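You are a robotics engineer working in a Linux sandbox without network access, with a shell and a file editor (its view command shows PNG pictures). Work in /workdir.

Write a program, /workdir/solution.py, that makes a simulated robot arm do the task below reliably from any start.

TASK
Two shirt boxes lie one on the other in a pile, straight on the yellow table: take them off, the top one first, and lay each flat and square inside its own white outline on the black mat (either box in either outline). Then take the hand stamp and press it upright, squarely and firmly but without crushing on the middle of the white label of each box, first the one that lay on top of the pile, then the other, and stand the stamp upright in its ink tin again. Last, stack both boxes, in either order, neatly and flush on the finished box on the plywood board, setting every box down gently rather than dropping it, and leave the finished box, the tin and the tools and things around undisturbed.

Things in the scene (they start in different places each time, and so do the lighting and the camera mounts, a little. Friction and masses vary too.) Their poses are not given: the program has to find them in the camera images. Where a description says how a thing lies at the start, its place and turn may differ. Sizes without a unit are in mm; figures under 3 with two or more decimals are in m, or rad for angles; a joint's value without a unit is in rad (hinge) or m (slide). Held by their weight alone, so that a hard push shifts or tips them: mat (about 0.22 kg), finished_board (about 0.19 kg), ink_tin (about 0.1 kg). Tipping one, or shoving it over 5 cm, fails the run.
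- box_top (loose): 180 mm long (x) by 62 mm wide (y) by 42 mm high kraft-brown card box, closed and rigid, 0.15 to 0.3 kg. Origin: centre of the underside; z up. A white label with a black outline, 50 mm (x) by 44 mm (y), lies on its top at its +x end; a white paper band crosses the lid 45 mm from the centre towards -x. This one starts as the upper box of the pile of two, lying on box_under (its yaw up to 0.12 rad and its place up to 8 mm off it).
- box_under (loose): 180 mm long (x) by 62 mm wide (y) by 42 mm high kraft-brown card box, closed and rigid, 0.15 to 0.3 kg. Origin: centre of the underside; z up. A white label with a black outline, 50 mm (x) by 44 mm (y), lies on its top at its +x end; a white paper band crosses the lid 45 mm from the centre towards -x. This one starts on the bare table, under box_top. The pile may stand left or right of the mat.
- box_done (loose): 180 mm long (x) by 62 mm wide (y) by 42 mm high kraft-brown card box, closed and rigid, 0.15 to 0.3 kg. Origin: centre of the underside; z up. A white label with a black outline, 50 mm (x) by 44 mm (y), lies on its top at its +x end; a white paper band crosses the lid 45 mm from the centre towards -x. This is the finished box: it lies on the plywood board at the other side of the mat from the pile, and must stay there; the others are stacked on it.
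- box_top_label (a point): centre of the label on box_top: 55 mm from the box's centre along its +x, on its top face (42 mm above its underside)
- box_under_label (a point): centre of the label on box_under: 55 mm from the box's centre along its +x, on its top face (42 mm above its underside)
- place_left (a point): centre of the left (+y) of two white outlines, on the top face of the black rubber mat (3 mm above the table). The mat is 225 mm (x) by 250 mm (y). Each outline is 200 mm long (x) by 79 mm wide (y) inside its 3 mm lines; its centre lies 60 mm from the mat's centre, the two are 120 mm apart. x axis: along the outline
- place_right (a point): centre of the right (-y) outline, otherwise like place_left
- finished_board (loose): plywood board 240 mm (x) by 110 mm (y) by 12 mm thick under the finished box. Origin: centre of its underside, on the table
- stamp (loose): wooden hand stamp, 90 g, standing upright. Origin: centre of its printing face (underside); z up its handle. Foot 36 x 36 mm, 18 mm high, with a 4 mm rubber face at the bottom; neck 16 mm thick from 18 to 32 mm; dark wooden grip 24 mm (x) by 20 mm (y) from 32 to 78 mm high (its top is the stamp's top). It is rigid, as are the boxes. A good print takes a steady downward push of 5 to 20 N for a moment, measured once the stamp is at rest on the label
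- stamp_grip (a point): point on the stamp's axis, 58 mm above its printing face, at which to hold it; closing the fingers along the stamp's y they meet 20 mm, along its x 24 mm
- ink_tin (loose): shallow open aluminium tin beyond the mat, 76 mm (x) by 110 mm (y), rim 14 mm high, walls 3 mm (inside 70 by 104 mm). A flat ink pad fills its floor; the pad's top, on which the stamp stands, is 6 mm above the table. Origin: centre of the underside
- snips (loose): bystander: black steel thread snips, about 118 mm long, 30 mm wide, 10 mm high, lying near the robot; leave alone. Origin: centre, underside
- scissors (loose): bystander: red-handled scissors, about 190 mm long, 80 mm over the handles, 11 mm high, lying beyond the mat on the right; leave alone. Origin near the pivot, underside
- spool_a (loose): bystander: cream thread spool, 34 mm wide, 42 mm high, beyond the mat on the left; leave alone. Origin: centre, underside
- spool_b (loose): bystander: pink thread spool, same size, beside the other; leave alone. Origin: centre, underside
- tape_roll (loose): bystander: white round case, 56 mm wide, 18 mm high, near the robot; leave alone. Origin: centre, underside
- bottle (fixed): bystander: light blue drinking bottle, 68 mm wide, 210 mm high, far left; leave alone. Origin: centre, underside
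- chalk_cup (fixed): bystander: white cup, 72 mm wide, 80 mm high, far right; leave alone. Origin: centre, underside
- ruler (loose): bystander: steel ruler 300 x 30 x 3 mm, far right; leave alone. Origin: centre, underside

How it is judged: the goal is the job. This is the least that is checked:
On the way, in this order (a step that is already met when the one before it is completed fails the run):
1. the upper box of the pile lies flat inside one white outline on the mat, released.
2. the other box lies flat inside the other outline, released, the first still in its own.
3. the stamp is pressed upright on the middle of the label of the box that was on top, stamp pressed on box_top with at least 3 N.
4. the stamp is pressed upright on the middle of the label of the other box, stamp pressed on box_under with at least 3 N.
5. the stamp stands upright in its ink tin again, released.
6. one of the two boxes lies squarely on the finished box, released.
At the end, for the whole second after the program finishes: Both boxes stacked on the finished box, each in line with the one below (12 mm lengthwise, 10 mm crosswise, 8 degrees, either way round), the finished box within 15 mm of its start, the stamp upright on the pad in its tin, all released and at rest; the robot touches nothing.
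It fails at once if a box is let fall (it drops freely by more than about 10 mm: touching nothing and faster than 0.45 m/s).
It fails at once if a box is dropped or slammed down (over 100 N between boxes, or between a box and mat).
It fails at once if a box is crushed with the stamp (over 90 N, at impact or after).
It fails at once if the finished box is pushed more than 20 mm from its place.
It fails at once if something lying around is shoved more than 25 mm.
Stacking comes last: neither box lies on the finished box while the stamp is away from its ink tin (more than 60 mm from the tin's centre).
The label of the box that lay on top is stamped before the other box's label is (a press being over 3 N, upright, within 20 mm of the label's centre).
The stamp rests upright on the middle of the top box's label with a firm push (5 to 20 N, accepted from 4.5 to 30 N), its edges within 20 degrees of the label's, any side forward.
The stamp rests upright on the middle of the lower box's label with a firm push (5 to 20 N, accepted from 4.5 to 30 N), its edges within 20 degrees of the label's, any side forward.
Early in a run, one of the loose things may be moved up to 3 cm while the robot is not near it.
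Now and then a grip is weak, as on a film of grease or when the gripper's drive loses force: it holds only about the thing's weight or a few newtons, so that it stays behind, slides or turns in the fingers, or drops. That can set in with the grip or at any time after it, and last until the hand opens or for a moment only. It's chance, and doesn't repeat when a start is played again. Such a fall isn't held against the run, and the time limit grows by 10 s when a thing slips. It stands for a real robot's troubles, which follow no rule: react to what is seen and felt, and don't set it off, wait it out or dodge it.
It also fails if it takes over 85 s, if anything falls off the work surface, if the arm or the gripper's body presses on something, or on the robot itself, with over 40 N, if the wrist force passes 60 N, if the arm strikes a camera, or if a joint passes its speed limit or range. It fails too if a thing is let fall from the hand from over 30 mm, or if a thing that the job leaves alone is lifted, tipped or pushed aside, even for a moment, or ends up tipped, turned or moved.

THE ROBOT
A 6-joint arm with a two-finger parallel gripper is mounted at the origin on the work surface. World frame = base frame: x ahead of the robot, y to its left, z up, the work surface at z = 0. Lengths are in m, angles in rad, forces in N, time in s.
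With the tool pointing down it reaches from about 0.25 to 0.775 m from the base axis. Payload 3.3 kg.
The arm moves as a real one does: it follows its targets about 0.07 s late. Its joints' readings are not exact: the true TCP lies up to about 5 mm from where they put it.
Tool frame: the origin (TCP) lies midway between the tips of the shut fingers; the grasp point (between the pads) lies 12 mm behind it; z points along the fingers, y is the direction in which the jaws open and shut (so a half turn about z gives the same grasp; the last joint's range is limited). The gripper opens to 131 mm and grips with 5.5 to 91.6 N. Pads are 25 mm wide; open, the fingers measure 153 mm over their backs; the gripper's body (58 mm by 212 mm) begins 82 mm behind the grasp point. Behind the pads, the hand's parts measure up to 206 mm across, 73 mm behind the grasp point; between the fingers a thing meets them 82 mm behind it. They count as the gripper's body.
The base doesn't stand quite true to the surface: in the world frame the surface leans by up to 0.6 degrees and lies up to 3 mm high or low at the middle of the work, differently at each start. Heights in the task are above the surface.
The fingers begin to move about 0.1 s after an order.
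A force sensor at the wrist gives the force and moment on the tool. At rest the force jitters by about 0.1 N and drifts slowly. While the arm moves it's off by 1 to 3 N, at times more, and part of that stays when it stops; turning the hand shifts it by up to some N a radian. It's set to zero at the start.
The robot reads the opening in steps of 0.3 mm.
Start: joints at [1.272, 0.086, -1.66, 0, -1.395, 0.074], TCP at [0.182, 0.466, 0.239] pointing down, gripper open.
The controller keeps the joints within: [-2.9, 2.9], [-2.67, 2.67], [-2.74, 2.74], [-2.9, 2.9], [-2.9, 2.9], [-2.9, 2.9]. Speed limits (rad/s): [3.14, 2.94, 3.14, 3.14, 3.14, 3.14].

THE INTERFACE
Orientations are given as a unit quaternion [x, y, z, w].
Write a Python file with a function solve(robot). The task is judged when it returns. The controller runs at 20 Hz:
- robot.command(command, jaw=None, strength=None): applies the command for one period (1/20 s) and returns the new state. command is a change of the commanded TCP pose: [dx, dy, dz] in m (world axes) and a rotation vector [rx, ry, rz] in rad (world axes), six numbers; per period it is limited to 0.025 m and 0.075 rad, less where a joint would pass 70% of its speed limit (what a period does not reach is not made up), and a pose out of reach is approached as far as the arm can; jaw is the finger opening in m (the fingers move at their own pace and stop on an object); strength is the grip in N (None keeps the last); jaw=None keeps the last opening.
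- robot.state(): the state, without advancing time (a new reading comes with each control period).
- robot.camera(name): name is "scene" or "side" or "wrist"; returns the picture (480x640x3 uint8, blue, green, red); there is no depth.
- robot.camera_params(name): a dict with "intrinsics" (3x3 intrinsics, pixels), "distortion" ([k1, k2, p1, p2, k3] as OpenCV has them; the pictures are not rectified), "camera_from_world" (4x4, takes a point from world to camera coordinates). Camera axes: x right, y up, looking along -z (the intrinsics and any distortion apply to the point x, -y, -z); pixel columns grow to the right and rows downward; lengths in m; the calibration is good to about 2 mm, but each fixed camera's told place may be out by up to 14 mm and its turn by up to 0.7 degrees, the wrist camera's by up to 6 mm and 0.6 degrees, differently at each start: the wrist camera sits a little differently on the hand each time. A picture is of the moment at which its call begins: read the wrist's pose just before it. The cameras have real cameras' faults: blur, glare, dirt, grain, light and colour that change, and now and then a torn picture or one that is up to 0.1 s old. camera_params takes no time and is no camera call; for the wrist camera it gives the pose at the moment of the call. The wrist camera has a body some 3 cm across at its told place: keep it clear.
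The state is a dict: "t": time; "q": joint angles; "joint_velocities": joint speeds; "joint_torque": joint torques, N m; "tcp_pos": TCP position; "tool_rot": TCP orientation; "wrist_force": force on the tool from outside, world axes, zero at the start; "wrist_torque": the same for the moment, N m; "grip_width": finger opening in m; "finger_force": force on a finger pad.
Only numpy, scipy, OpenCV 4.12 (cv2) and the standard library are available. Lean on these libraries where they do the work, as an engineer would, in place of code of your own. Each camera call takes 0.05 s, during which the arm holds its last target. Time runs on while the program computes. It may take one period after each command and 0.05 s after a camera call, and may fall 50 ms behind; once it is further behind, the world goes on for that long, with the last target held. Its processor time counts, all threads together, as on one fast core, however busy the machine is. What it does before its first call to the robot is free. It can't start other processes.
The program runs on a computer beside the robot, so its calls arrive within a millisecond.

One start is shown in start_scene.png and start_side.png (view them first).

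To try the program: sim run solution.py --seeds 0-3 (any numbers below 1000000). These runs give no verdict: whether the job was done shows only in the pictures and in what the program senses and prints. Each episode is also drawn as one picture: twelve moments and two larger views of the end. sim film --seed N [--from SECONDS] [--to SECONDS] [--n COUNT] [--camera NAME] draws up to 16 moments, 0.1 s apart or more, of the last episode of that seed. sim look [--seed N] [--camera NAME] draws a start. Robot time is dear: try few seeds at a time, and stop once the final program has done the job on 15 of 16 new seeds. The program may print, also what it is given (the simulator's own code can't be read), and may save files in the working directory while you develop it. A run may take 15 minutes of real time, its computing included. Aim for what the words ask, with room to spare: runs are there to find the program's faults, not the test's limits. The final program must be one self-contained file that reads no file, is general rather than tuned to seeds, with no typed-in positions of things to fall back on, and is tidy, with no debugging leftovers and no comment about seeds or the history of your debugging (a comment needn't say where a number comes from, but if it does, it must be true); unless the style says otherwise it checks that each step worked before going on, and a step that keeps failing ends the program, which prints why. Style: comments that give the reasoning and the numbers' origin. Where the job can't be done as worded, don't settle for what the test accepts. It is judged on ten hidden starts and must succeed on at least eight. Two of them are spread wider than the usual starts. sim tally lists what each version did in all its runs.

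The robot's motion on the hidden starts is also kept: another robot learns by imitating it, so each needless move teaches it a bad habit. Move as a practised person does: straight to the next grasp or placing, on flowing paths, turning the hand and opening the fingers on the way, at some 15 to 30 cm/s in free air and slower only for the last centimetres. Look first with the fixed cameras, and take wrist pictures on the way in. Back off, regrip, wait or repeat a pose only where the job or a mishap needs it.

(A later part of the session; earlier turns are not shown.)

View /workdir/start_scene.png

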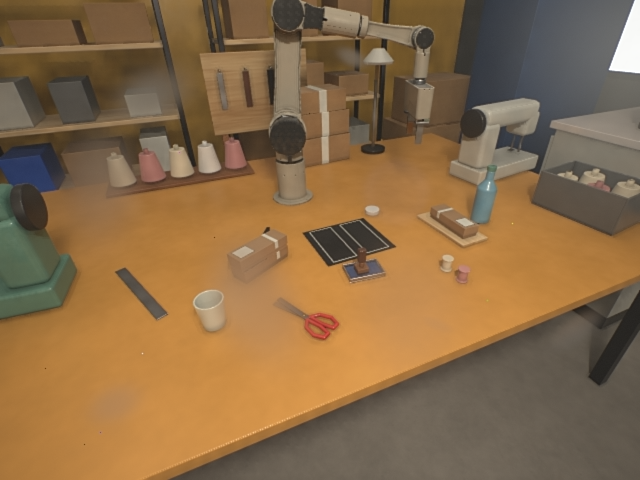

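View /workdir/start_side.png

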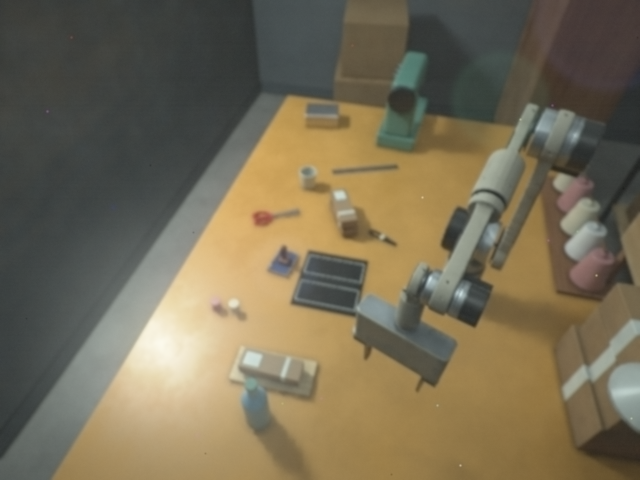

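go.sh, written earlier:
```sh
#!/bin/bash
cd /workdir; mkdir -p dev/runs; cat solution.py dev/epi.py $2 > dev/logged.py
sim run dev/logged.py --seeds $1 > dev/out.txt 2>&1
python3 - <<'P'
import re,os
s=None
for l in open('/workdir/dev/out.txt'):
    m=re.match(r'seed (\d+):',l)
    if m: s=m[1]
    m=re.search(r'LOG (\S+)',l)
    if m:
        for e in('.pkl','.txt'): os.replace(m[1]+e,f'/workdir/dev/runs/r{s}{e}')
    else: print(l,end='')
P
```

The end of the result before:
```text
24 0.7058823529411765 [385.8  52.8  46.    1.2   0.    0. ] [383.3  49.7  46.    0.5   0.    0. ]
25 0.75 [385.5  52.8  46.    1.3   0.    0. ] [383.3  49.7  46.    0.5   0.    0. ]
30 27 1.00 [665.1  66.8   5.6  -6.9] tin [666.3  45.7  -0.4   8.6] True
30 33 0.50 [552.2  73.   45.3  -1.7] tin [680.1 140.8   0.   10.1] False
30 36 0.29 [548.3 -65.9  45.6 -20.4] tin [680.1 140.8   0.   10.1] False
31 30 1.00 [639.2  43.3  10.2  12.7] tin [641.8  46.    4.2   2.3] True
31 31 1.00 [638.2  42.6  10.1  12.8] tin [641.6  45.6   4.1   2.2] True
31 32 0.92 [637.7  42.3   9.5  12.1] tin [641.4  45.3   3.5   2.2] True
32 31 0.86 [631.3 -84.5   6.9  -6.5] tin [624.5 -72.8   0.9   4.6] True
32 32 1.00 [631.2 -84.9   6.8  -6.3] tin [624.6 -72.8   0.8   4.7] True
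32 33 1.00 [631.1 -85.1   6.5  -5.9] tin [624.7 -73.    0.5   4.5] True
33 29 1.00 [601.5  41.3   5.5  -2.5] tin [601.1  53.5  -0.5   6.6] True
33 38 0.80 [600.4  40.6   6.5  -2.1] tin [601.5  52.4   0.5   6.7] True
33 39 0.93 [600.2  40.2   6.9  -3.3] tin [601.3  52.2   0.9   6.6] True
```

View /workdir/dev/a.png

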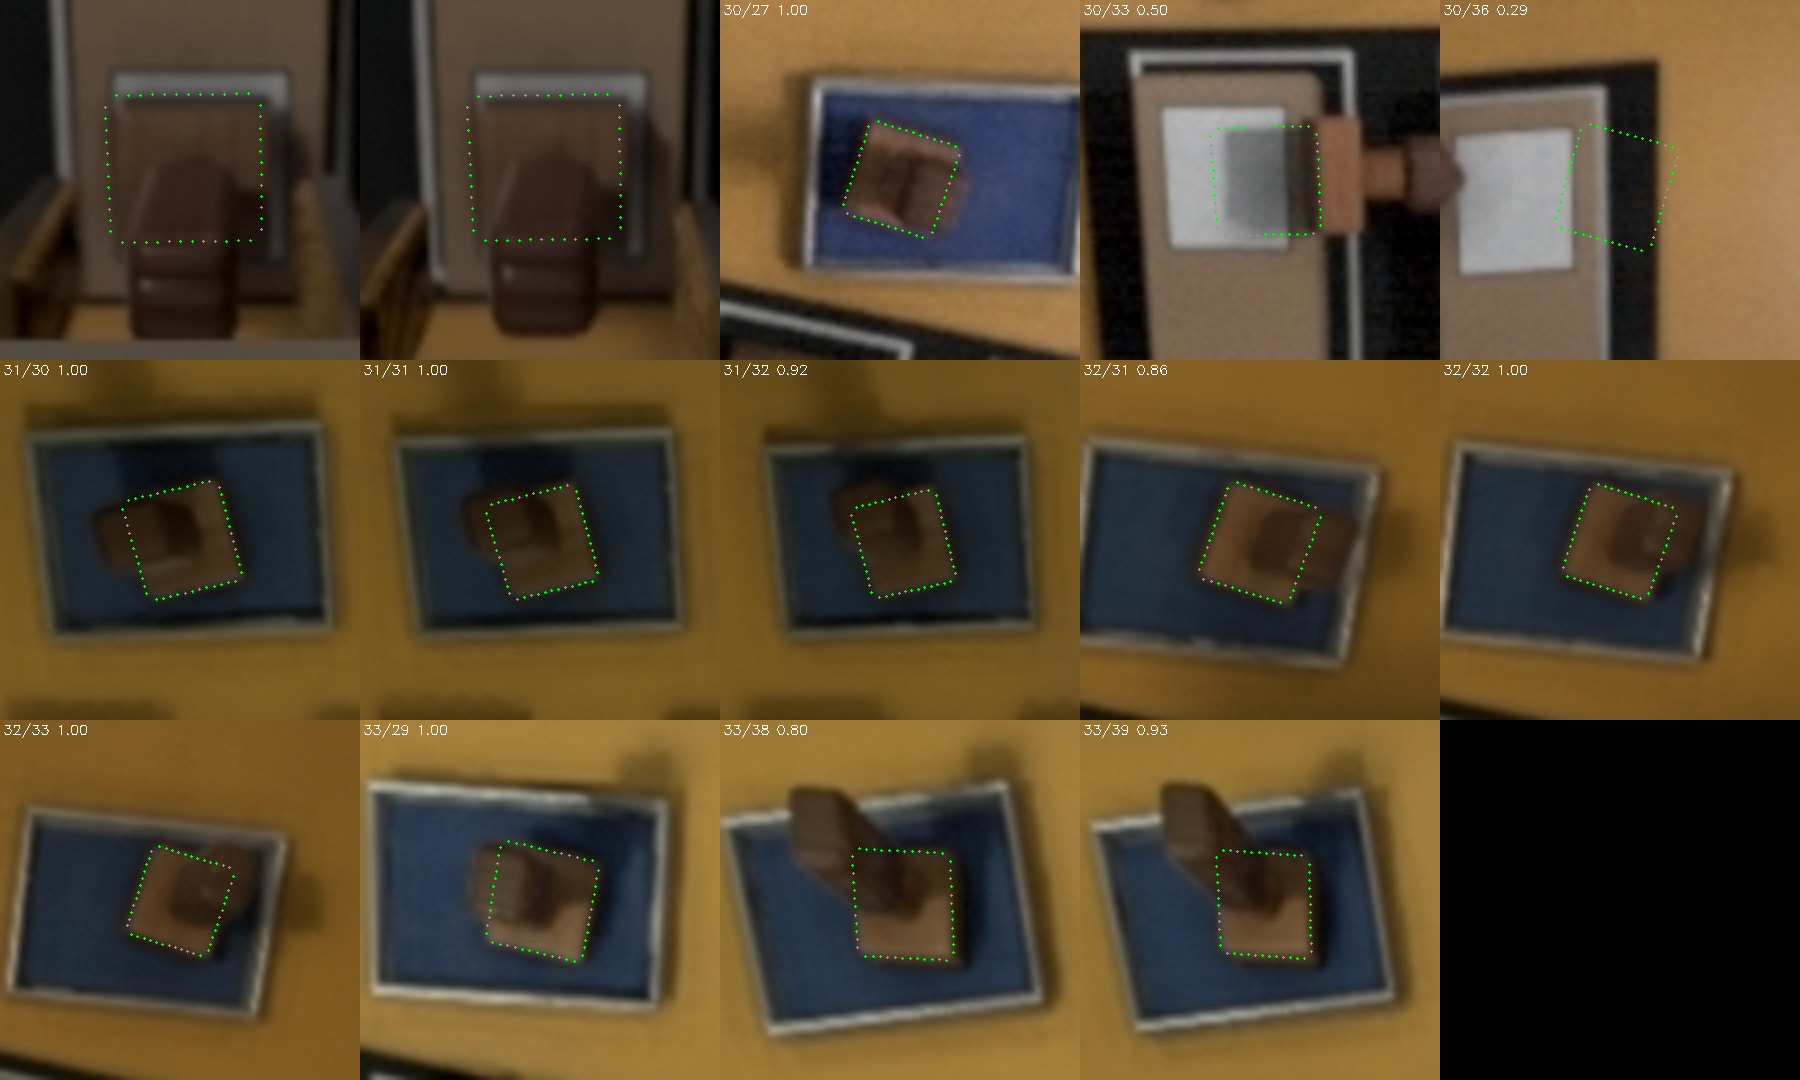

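```bash
cd /workdir; dev/go.sh 30-33 dev/odd.py 2>&1 | cut -c1-160 | grep -v drawn
```

```text
seed 30: ran (44.33 s, 0.82 s of it while the program computed)
  peaks (forces smoothed over 0.04 s; joint_speed as a share of its limit): {'wrist_N': 15.02, 'joint_speed': 0.42}
  printed:
    16.8 s: the stamp is not where it was last seen
    23.2 s: the stamp fell from the fingers
    8.18 TOUCH top box on mat 13.17 rel [ 0.1  0.2 -0.4]
    8.43 LAID top box sup 1.00 [ 0.6  0.6  0.  -0.2]
    12.88   grip sup 0.83 SLIPPED [  2.2   0.  -18.4   0.2  -1.2  -0. ]
    13.38   grip sup 0.89 SLIPPED [  2.2   0.  -18.4   0.2  -1.2  -0. ]
    14.43 TOUCH lower box on mat 4.54 rel [0.1 0.2 0.4]
    14.68 LAID lower box sup 0.37 [-0.6  0.7  0.  -0.3]
    14.68 LAID top box sup 0.37 [ 0.8  0.6 -0.4 -0.3]
    17.82 FOUND stamp [665.1  64.7   7.3  -5.7   0.    0. ]
    21.93 TOUCH stamp on top box 7.15 rel [ 0.2  0.6 -0.2]
    22.52 PRESSED top box 9.69
    22.52 FOUND-INJECT
    24.48 FOUND stamp [554.3  90.1  45.4  -2.9   0.   -0. ]
    27.93 TOUCH stamp on lower box 6.48 rel [0.2 0.1 0.3]
    28.52 PRESSED lower box 13.79
    30.77 TOUCH stamp on ink tin 7.93 rel [0.3 0.2 0.8]
    36.23 TOUCH top box on finished box 8.55 rel [0.1 0.3 0.1] plane err -0.54
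    36.48 LAID top box sup 0.72 [0.1 0.3 0.1 0.1]
    42.12 TOUCH lower box on top box 5.96 rel [ 0.1  0.2 -0. ]
    42.38 LAID lower box sup 0.69 [ 0.   0.3 -0.   0. ]
seed 31: stopped at 51.92 s: the program stopped with an error, or used up its computing time (51.92 s, 0.77 s of it while the program computed)
  peaks (forces smoothed over 0.04 s; joint_speed as a share of its limit): {'wrist_N': 15.25, 'joint_speed': 0.34}
  printed:
    Traceback (most recent call last):
      File "/workdir/dev/logged.py", line 1177, in solve
        pickle.dump(_L, open(fn + '.pkl', 'wb')); open(fn + '.txt', 'w').write('\n'.join(_L['ev']) + '\n')
        ~~~~~~~~~~~^^^^^^^^^^^^^^^^^^^^^^^^^^^^^
    OSError: [Errno 27] File too large
    18.4 s: the stamp is not where it was last seen
    25.2 s: the stamp fell from the fingers
    30.8 s: the stamp fell from the fingers
    41.6 s: the finished box is not where it was last seen
seed 32: ran (53.73 s, 0.78 s of it while the program computed)
  peaks (forces smoothed over 0.04 s; joint_speed as a share of its limit): {'wrist_N': 12.76, 'joint_speed': 0.55}
  printed:
    16.0 s: the stamp is not where it was last seen
    19.3 s: the stamp stayed behind
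    24.5 s: the stamp gave way in the fingers on the top box
    28.2 s: the stamp fell from the fingers
    34.1 s: the stamp fell from the fingers
    7.15 TOUCH top box on mat 2.81 rel [ 0.1  0.2 -2.2]
    7.40 LAID top box sup 1.00 [-0.4  0.1  0.   0.3]
    13.60 TOUCH lower box on mat 8.32 rel [ 0.1  0.2 -0.9]
    13.85 LAID lower box sup 0.37 [ 0.3  0.3  0.  -0.2]
    13.85 LAID top box sup 0.37 [0.2 0.5 0.9 0.3]
    17.03 FOUND stamp [631.3 -84.6   7.   -6.6   0.    0. ]
    24.38 TOUCH stamp on top box None rel [ 0.1  0.2 -9.6]
    26.88 TOUCH stamp on top box 5.30 rel [ 0.2  0.4 -0.2]
    27.48 PRESSED top box 10.86
    27.48 FOUND-INJECT
    29.43 FOUND stamp [500.  -43.8  47.   -2.4   0.   -0. ]
    32.78 TOUCH stamp on lower box 10.50 rel [0.2 0.6 1.2]
    33.38 PRESSED lower box 10.73
    33.38 FOUND-INJECT
    35.43 FOUND stamp [507.2  77.   46.1  -3.1  -0.   -0. ]
    39.58 TOUCH stamp on ink tin 7.95 rel [ 0.3  0.2 -1.5]
    45.08 TOUCH top box on finished box 4.95 rel [ 0.9 -0.4  0.8] plane err 0.05
    45.33 LAID top box sup 0.82 [ 0.9 -0.1  0.8 -0.3]
    51.53 TOUCH lower box on top box 8.45 rel [ 0.1 -0.  -0.9]
    51.78 LAID lower box sup 0.88 [ 0.5  0.4 -0.9 -0.6]
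seed 33: ran (52.88 s, 0.88 s of it while the program computed)
  peaks (forces smoothed over 0.04 s; joint_speed as a share of its limit): {'wrist_N': 50.98, 'joint_speed': 0.49}
  printed:
    18.8 s: the fingers closed to 56 mm on the stamp
    26.3 s: the stamp fell from the fingers
    32.0 s: the stamp fell from the fingers
    41.8 s: the finished box is not where it was last seen
    9.19 TOUCH top box on mat 12.77 rel [ 0.2  0.2 -1.1]
    9.44 LAID top box sup 1.00 [-0.3  0.8  0.   0. ]
    16.24 TOUCH lower box on mat 12.82 rel [ 0.2  0.2 -1.8]
    16.49 LAID lower box sup 0.53 [-0.5  0.1  0.   0.3]
    16.49 LAID top box sup 0.53 [-1.2  1.   1.8 -0. ]
    20.05 FOUND stamp [598.5  41.2   4.3  -1.5   0.    0. ]
    25.00 TOUCH stamp on top box 8.51 rel [ 0.2  0.2 -2.3]
    25.60 PRESSED top box 10.36
    25.60 FOUND-INJECT
    27.50 FOUND stamp [473.6  57.1  45.3  -3.1   0.    0. ]
    30.75 TOUCH stamp on lower box 14.15 rel [0.4 0.4 1.9]
    31.35 PRESSED lower box 15.37
    31.35 FOUND-INJECT
    33.40 FOUND stamp [469.8 -57.8  43.6  -2.5  -0.    0. ]
    37.10 TOUCH stamp on ink tin 11.98 rel [0.5 0.5 1.8]
    42.98 FOUND finished box [478.7 212.3  13.3  -1.4   0.    0. ]
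    44.98 TOUCH top box on finished box 11.69 rel [ 0.2  0.3 -2.2] plane err 1.12
    45.23 LAID top box sup 0.98 [ 0.3  0.3 -2.2 -0. ]
    50.67 TOUCH lower box on top box 10.04 rel [ 0.2  0.1 -2.1]
    50.92 LAID lower box sup 1.00 [ 0.4  0.  -2.1 -0. ]
4 run
```

```bash
cd /workdir; awk '$1>16.4 && $1<20.5' dev/runs/r33.txt | grep -v PIC | cut -c1-200; rm -f dev/runs/[0-9]*
```

```bash
cd /workdir; sed -n '1,60p' solution.py; sed -n '/    def find(self/,/    def approach/p' solution.py; awk 'length>120' solution.py; wc -l solution.py; python3 -m pyflakes solution.py 2>&1 | head
```

```text
16.49 LAID lower box sup 0.53 [-0.5  0.1  0.   0.3]
16.49 LAID top box sup 0.53 [-1.2  1.   1.8 -0. ]
17.39   sight ink tin None score 0.27 sup 0.43 [568.1 198.9   1.   -3.8   0.    0. ] -> [593.7 151.8   0.   10.1] hand [470.8  12.1  81.    1.2] v [166.5 200.2  48.5]
17.39   sight stamp None score 0.31 sup 0.24 [557.9 159.9   6.   47.4   0.    0. ] -> [593.7 151.8   6.   10.1] hand [470.8  12.1  81.    1.2] v [166.5 200.2  48.5]
17.59   sight ink tin False score 0.30 sup 0.50 [569.3 200.9   1.   -3.8   0.    0. ] -> [568.6 199.8   0.7  -3.9] hand [502.9  50.   91.1   3.6] v [173.5 211.6  60.3]
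17.59   sight stamp False score 0.33 sup 0.62 [538.3 231.1   6.7  -0.5   0.    0. ] -> [537.7 230.    6.4  -0.6] hand [502.9  50.   91.1   3.6] v [173.5 211.6  60.3]
17.79   sight ink tin True score 0.33 sup 0.50 [576.1 212.9   1.1  -3.2   0.    0. ] -> [568.  199.   -0.8  -3.8] hand [535.6  88.9 100.8   5.7] v [153.7 218.3  48.1]
17.79   sight stamp True score 0.38 sup 0.52 [539.4 236.2   5.2  -1.1  -0.    0. ] -> [538.3 232.7   5.6  -0.8] hand [535.6  88.9 100.8   5.7] v [153.7 218.3  48.1]
18.44   sight ink tin None score 0.35 sup 0.18 [581.1 212.9  -9.7  -2.7   0.    0. ] -> [568.  199.   -0.8  -3.8] hand [536.9 231.3 101.8  -0.5] v [ -7.3  89.5 -93. ]
18.44   sight stamp None score 0.25 sup 0.08 [532.7 249.8   5.2  -2.5   0.    0. ] -> [538.3 232.7   5.2  -0.8] hand [536.9 231.3 101.8  -0.5] v [ -7.3  89.5 -93. ]
18.79 MISHAP in pick the fingers closed to 56 mm on the stamp
18.79 MISHAP in press the fingers closed to 56 mm on the stamp
20.05 FOUND stamp [598.5  41.2   4.3  -1.5   0.    0. ]
```

```text
"""Lay two shirt boxes out on the mat, stamp their labels, and stack them on the finished box.

Seeing: the two fixed cameras give a rough layout (1 to 2 cm) by matching drawn templates. Wrist
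pictures taken on the way in refine each target to a millimetre or two by fitting its edges. The
load is measured by the same camera as the place it goes to, so the camera's errors mostly cancel.
Moving: a lead point runs along straight pieces and the hand follows a running mean of it, which
rounds the corners and lets a goal be corrected without stopping.
Touching: arm and boxes are so stiff that a contact gives 1 to 2.5 N per mm/s of speed (measured),
so the last millimetres are crept, and the wrist force ends the move.

Lengths are in m. Poses are 4x4 matrices; the hand's frame is the tool's with z up, not down.
Sizes of things and of the gripper are the task's, unless a comment says otherwise.
"""
import copy
from collections import deque

import cv2
import numpy as np
from scipy import fft, ndimage
from scipy.spatial.transform import Rotation

cv2.setNumThreads(1)  # all threads' time is counted, so more of them gain nothing

PERIOD = .05
TRAVEL_SPEED, LIFT_SPEED, SINK_SPEED = .26, .18, .15
TURN_SPEED = 1.1     # rad/s; the controller allows 1.5
CREEP_SPEED = .007   # meets a surface with about 10 N, which is also a good push for the stamp
GRIP = 18.           # six times the heaviest box's weight, yet gentle enough for card
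JAW_ROOM = .03       # the fingers pass a thing 15 mm off on either side
CLUTTER = .042       # the tallest bystanders that aren't looked for: the spools
CLEARANCE = .018     # kept above whatever is passed over
LIFT = .055          # the fingers' 32 mm overlap plus the corner's rounding: what stays behind isn't dragged
SQUEEZE = .005       # the fingers are sent only this far into a thing, so they can't flip one that slips
NEAREST = .28        # to the base axis; the arm's reach begins at about 0.25
ATTEMPTS = 6


class Failure(Exception):
    """The job can't go on."""


class Mishap(Exception):
    """A step went wrong; it can be tried again, once `lost` (if given) has been found."""

    def __init__(self, why, lost=None):
        super().__init__(why)
        self.lost = lost


# ---------------------------------------------------------------- geometry

def frame(x=0., y=0., z=0., yaw=0., pitch=0., roll=0.):
    T = np.eye(4)
    T[:3, :3] = Rotation.from_euler("ZYX", [yaw, pitch, roll]).as_matrix()
    T[:3, 3] = x, y, z
    return T


def coords(T):
    """The inverse of frame()."""
    def find(self, thing, extra):
        """Look from above, `extra` further off than usual, for a thing that fell or isn't where expected."""
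        arm = self.arm
        place = frame(*thing.pose[:2, 3], 0, np.clip(arm.lead[3], -1, 1))
        # The hand hides what is behind it, and a load what is straight ahead.
        aside = np.copysign(.16, between(place, arm.hand)[1, 3]) if self.held else 0.
        spot = coords(place @ frame(-.07 - extra, aside, .19 + extra))
        spot[:2] *= max(1, NEAREST / np.linalg.norm(spot[:2]))
        arm.route = self.route_over(spot, 0.) + [(spot, SINK_SPEED)]
        while not arm.idle:
            self.step()
        view = self.picture()
        thing.sightings.clear()
        thing.tilted, thing.height = False, None
        if thing is self.stamp:
            support, pose = self.find_stamp(view)
        elif thing in (self.top, self.under):
            support, pose = self.find_box(thing, view)
        else:
            support, pose = self.find_unmoved(thing, view)
        if support < .55:
            raise Mishap(f"the {thing.name} is not to be seen the right way up", thing)
        thing.note(pose, np.zeros(6), .15)

    def find_box(self, box, view):
        """A fallen box may lie on the table or the mat, on other boxes, or aslant with one end on them.

        Most of it must be in sight: with its label hidden, its mirror image about the band fits as well.
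        """
        others = [other for other in (self.top, self.under, self.done) if other is not box]
        table, found = self.table_height(*box.pose[:2, 3]), [(0., box.pose)]
        box.shape, box.fallen = BOX, True
        for shape, z in ((ON_TABLE, 0), (ON_MAT, .003), (BOX, .003), (BOX, .025), (BOX, .048), (BOX, .096)):
            if best(found)[0] > .85:
                break
            box.pose[2, 3] = table + z
            clear = self.unhidden(view, box)
            if z < .012:
                clear = clear.behind(self.done.solids()[1])
            _, pose = search([clear], shape, box.pose[:3, 3], .13, np.arange(36) * np.pi / 18, .007, .95)
            for pitch, roll in ((0, 0), (-.25, 0), (.25, 0), (0, -.3), (0, .3)):
                start = pose @ frame(z=.042, pitch=pitch, roll=roll) @ frame(z=-.042)
                support, fitted = fit(clear, BOX_EDGES, start, [.01, .01, .02, .1, .1, .1], (8, 6, 3, 2))
                if all(np.linalg.norm((fitted - other.pose)[:3, 3]) > .025 for other in others):
                    found.append((support * (clear.share(BOX, fitted) > .7), fitted))
        support, pose = best(found)
        # Tilt shows only faintly from above, so a level pose is preferred if it fits about as well.
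        level = fit(view, BOX_EDGES, frame(*coords(pose)[:4]), [.01, .01, .01, .1, 0, 0])
        box.tilted = level[0] < support - .15
        return (support, pose) if box.tilted or not support else level

    def find_stamp(self, view):
        """The stamp may stand in its tin or on a label; from any higher fall it would have toppled."""
        stamp, tin, found = self.stamp, self.tin, []
        if tin.height is None:  # the hand has not been there yet
            tin.sightings.clear()
            _, tin.pose = self.find_unmoved(tin, view)
        places = [(IN_TIN, tin.pose @ frame(z=.006))] + [(ON_LABEL, box.pose @ LABEL) for box in (self.top, self.under)]
        for stamp.shape, stamp.pose in places[:1 if tin.height is None else 3]:
            found.append((*self.measure(stamp, view), stamp.shape))
        support, stamp.pose, stamp.shape = best(found)
        return support, stamp.pose

    def find_unmoved(self, thing, view):
        """For when the fixed cameras were mistaken. The mat and the tin look the same after a half turn."""
        yaws = coords(thing.pose)[3] + np.arange(-9, 27 if thing is self.done else 9) * np.pi / 18
        _, thing.pose = search([self.unhidden(view, thing)], thing.shape, thing.pose[:3, 3], .16, yaws, .006, .6)
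        return self.measure(thing, view)

    # -- moving

    def obstacles(self, *ignored):
        """Everything known to stand on the table, as upright posts: x, y, radius, top."""
        posts = list(self.posts)
        for box in (self.top, self.under, self.done):
            if box not in ignored:
                posts += [(x, y, 0, z) for x, y, z in apply(box.pose, LID)]
        if self.stamp not in ignored:  # its foot's half diagonal; more while only the tin has been seen
            x, y, z = self.stamp.pose[:3, 3]
            posts.append((x, y, .026 if self.stamp.sightings else .04, z + .078))
        return np.array(posts)

    def route_over(self, goal, height, via=None):
        """The lowest arch from the lead point to at least `height` above the goal, or as far as `via`."""
        arm = self.arm
        path = np.linspace(arm.lead, goal, 25)
        if via is not None:
            path = np.vstack([np.linspace(arm.lead, via, 17), np.linspace(via, goal, 9)[1:]])
        radius = np.linalg.norm(path[:, :2], axis=1, keepdims=True)
        path[:, :2] *= np.maximum(1, min(NEAREST, *radius[[0, -1], 0]) / radius)
        parts = [block(.025, max(arm.jaw, arm.opening) + .022, 0, .085), HAND_BULK]
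        if self.held:  # a slide of the stamp doesn't show in pictures, so it is given 12 mm more
            parts.append(apply(self.grip, self.held.shape.parts[0][0]) - [0, 0, .012 * (self.held is self.stamp)])
        posts, z = self.obstacles(self.held), np.zeros(len(path))
        for part in parts:
            # Go over what comes within 2 cm, unless the move has to start or end that near it anyway.
            gap = gaps(path, part, posts)
            close = gap < np.clip(gap[[0, -1]].min(0) - .005, .008, .02)
            z = np.maximum(z, np.where(close, posts[:, 3], CLUTTER).max(1) + CLEARANCE - part[:, 2].min())
        z[0], z[-1] = max(z[0], arm.lead[2], self.lift_to), max(z[-1], goal[2] + height)
        corners = [0]  # of a string drawn taut over these heights
        while corners[-1] < len(z) - 1:
            i = corners[-1]
            corners.append(i + 1 + np.argmax((z[i + 1:] - z[i]) / np.arange(1, len(z) - i)))
        path[:, 2] = np.interp(range(len(z)), corners, z[corners])
        return [(path[0], LIFT_SPEED)] + [(point, TRAVEL_SPEED) for point in path[1:None if via is None else 17]]

    def viewpoint(self, goal):
        """A point 11 cm short of the goal from which neither a held box nor the hand hides it."""
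        gap = (goal - self.arm.lead)[:2]
        bearing = goal[3] + np.clip(wrap(np.arctan2(gap[1], gap[0]) - goal[3]), -1.45, 1.45)
        return goal - .11 * np.array([np.cos(bearing), np.sin(bearing), 0, 0, 0, 0])

    def step(self):
        """One period, in which a lost load is noticed by the fingers closing."""
        arm = self.arm
        arm.step()
        if max(point[2] for point in arm.trail) > self.lift_to - .002:
            self.lift_to = 0.
        if self.held and arm.opening < self.grip_width - SQUEEZE / 2:
            thing, self.held = self.held, None
            stayed = np.linalg.norm((arm.hand @ self.grip - self.rest)[:2, 3]) < .012
            arm.halt(coast=not stayed)
            arm.jaw = self.grip_width + JAW_ROOM
            if stayed:
                thing.put(self.rest)
                raise Mishap(f"the {thing.name} stayed behind")
            thing.sightings.clear()
            thing.pose = frame(*coords(arm.hand @ self.grip)[:4])
            raise Mishap(f"the {thing.name} fell from the fingers", thing)

    def approach(self, target, goal_of, height, margin=None):
1117 solution.py
```

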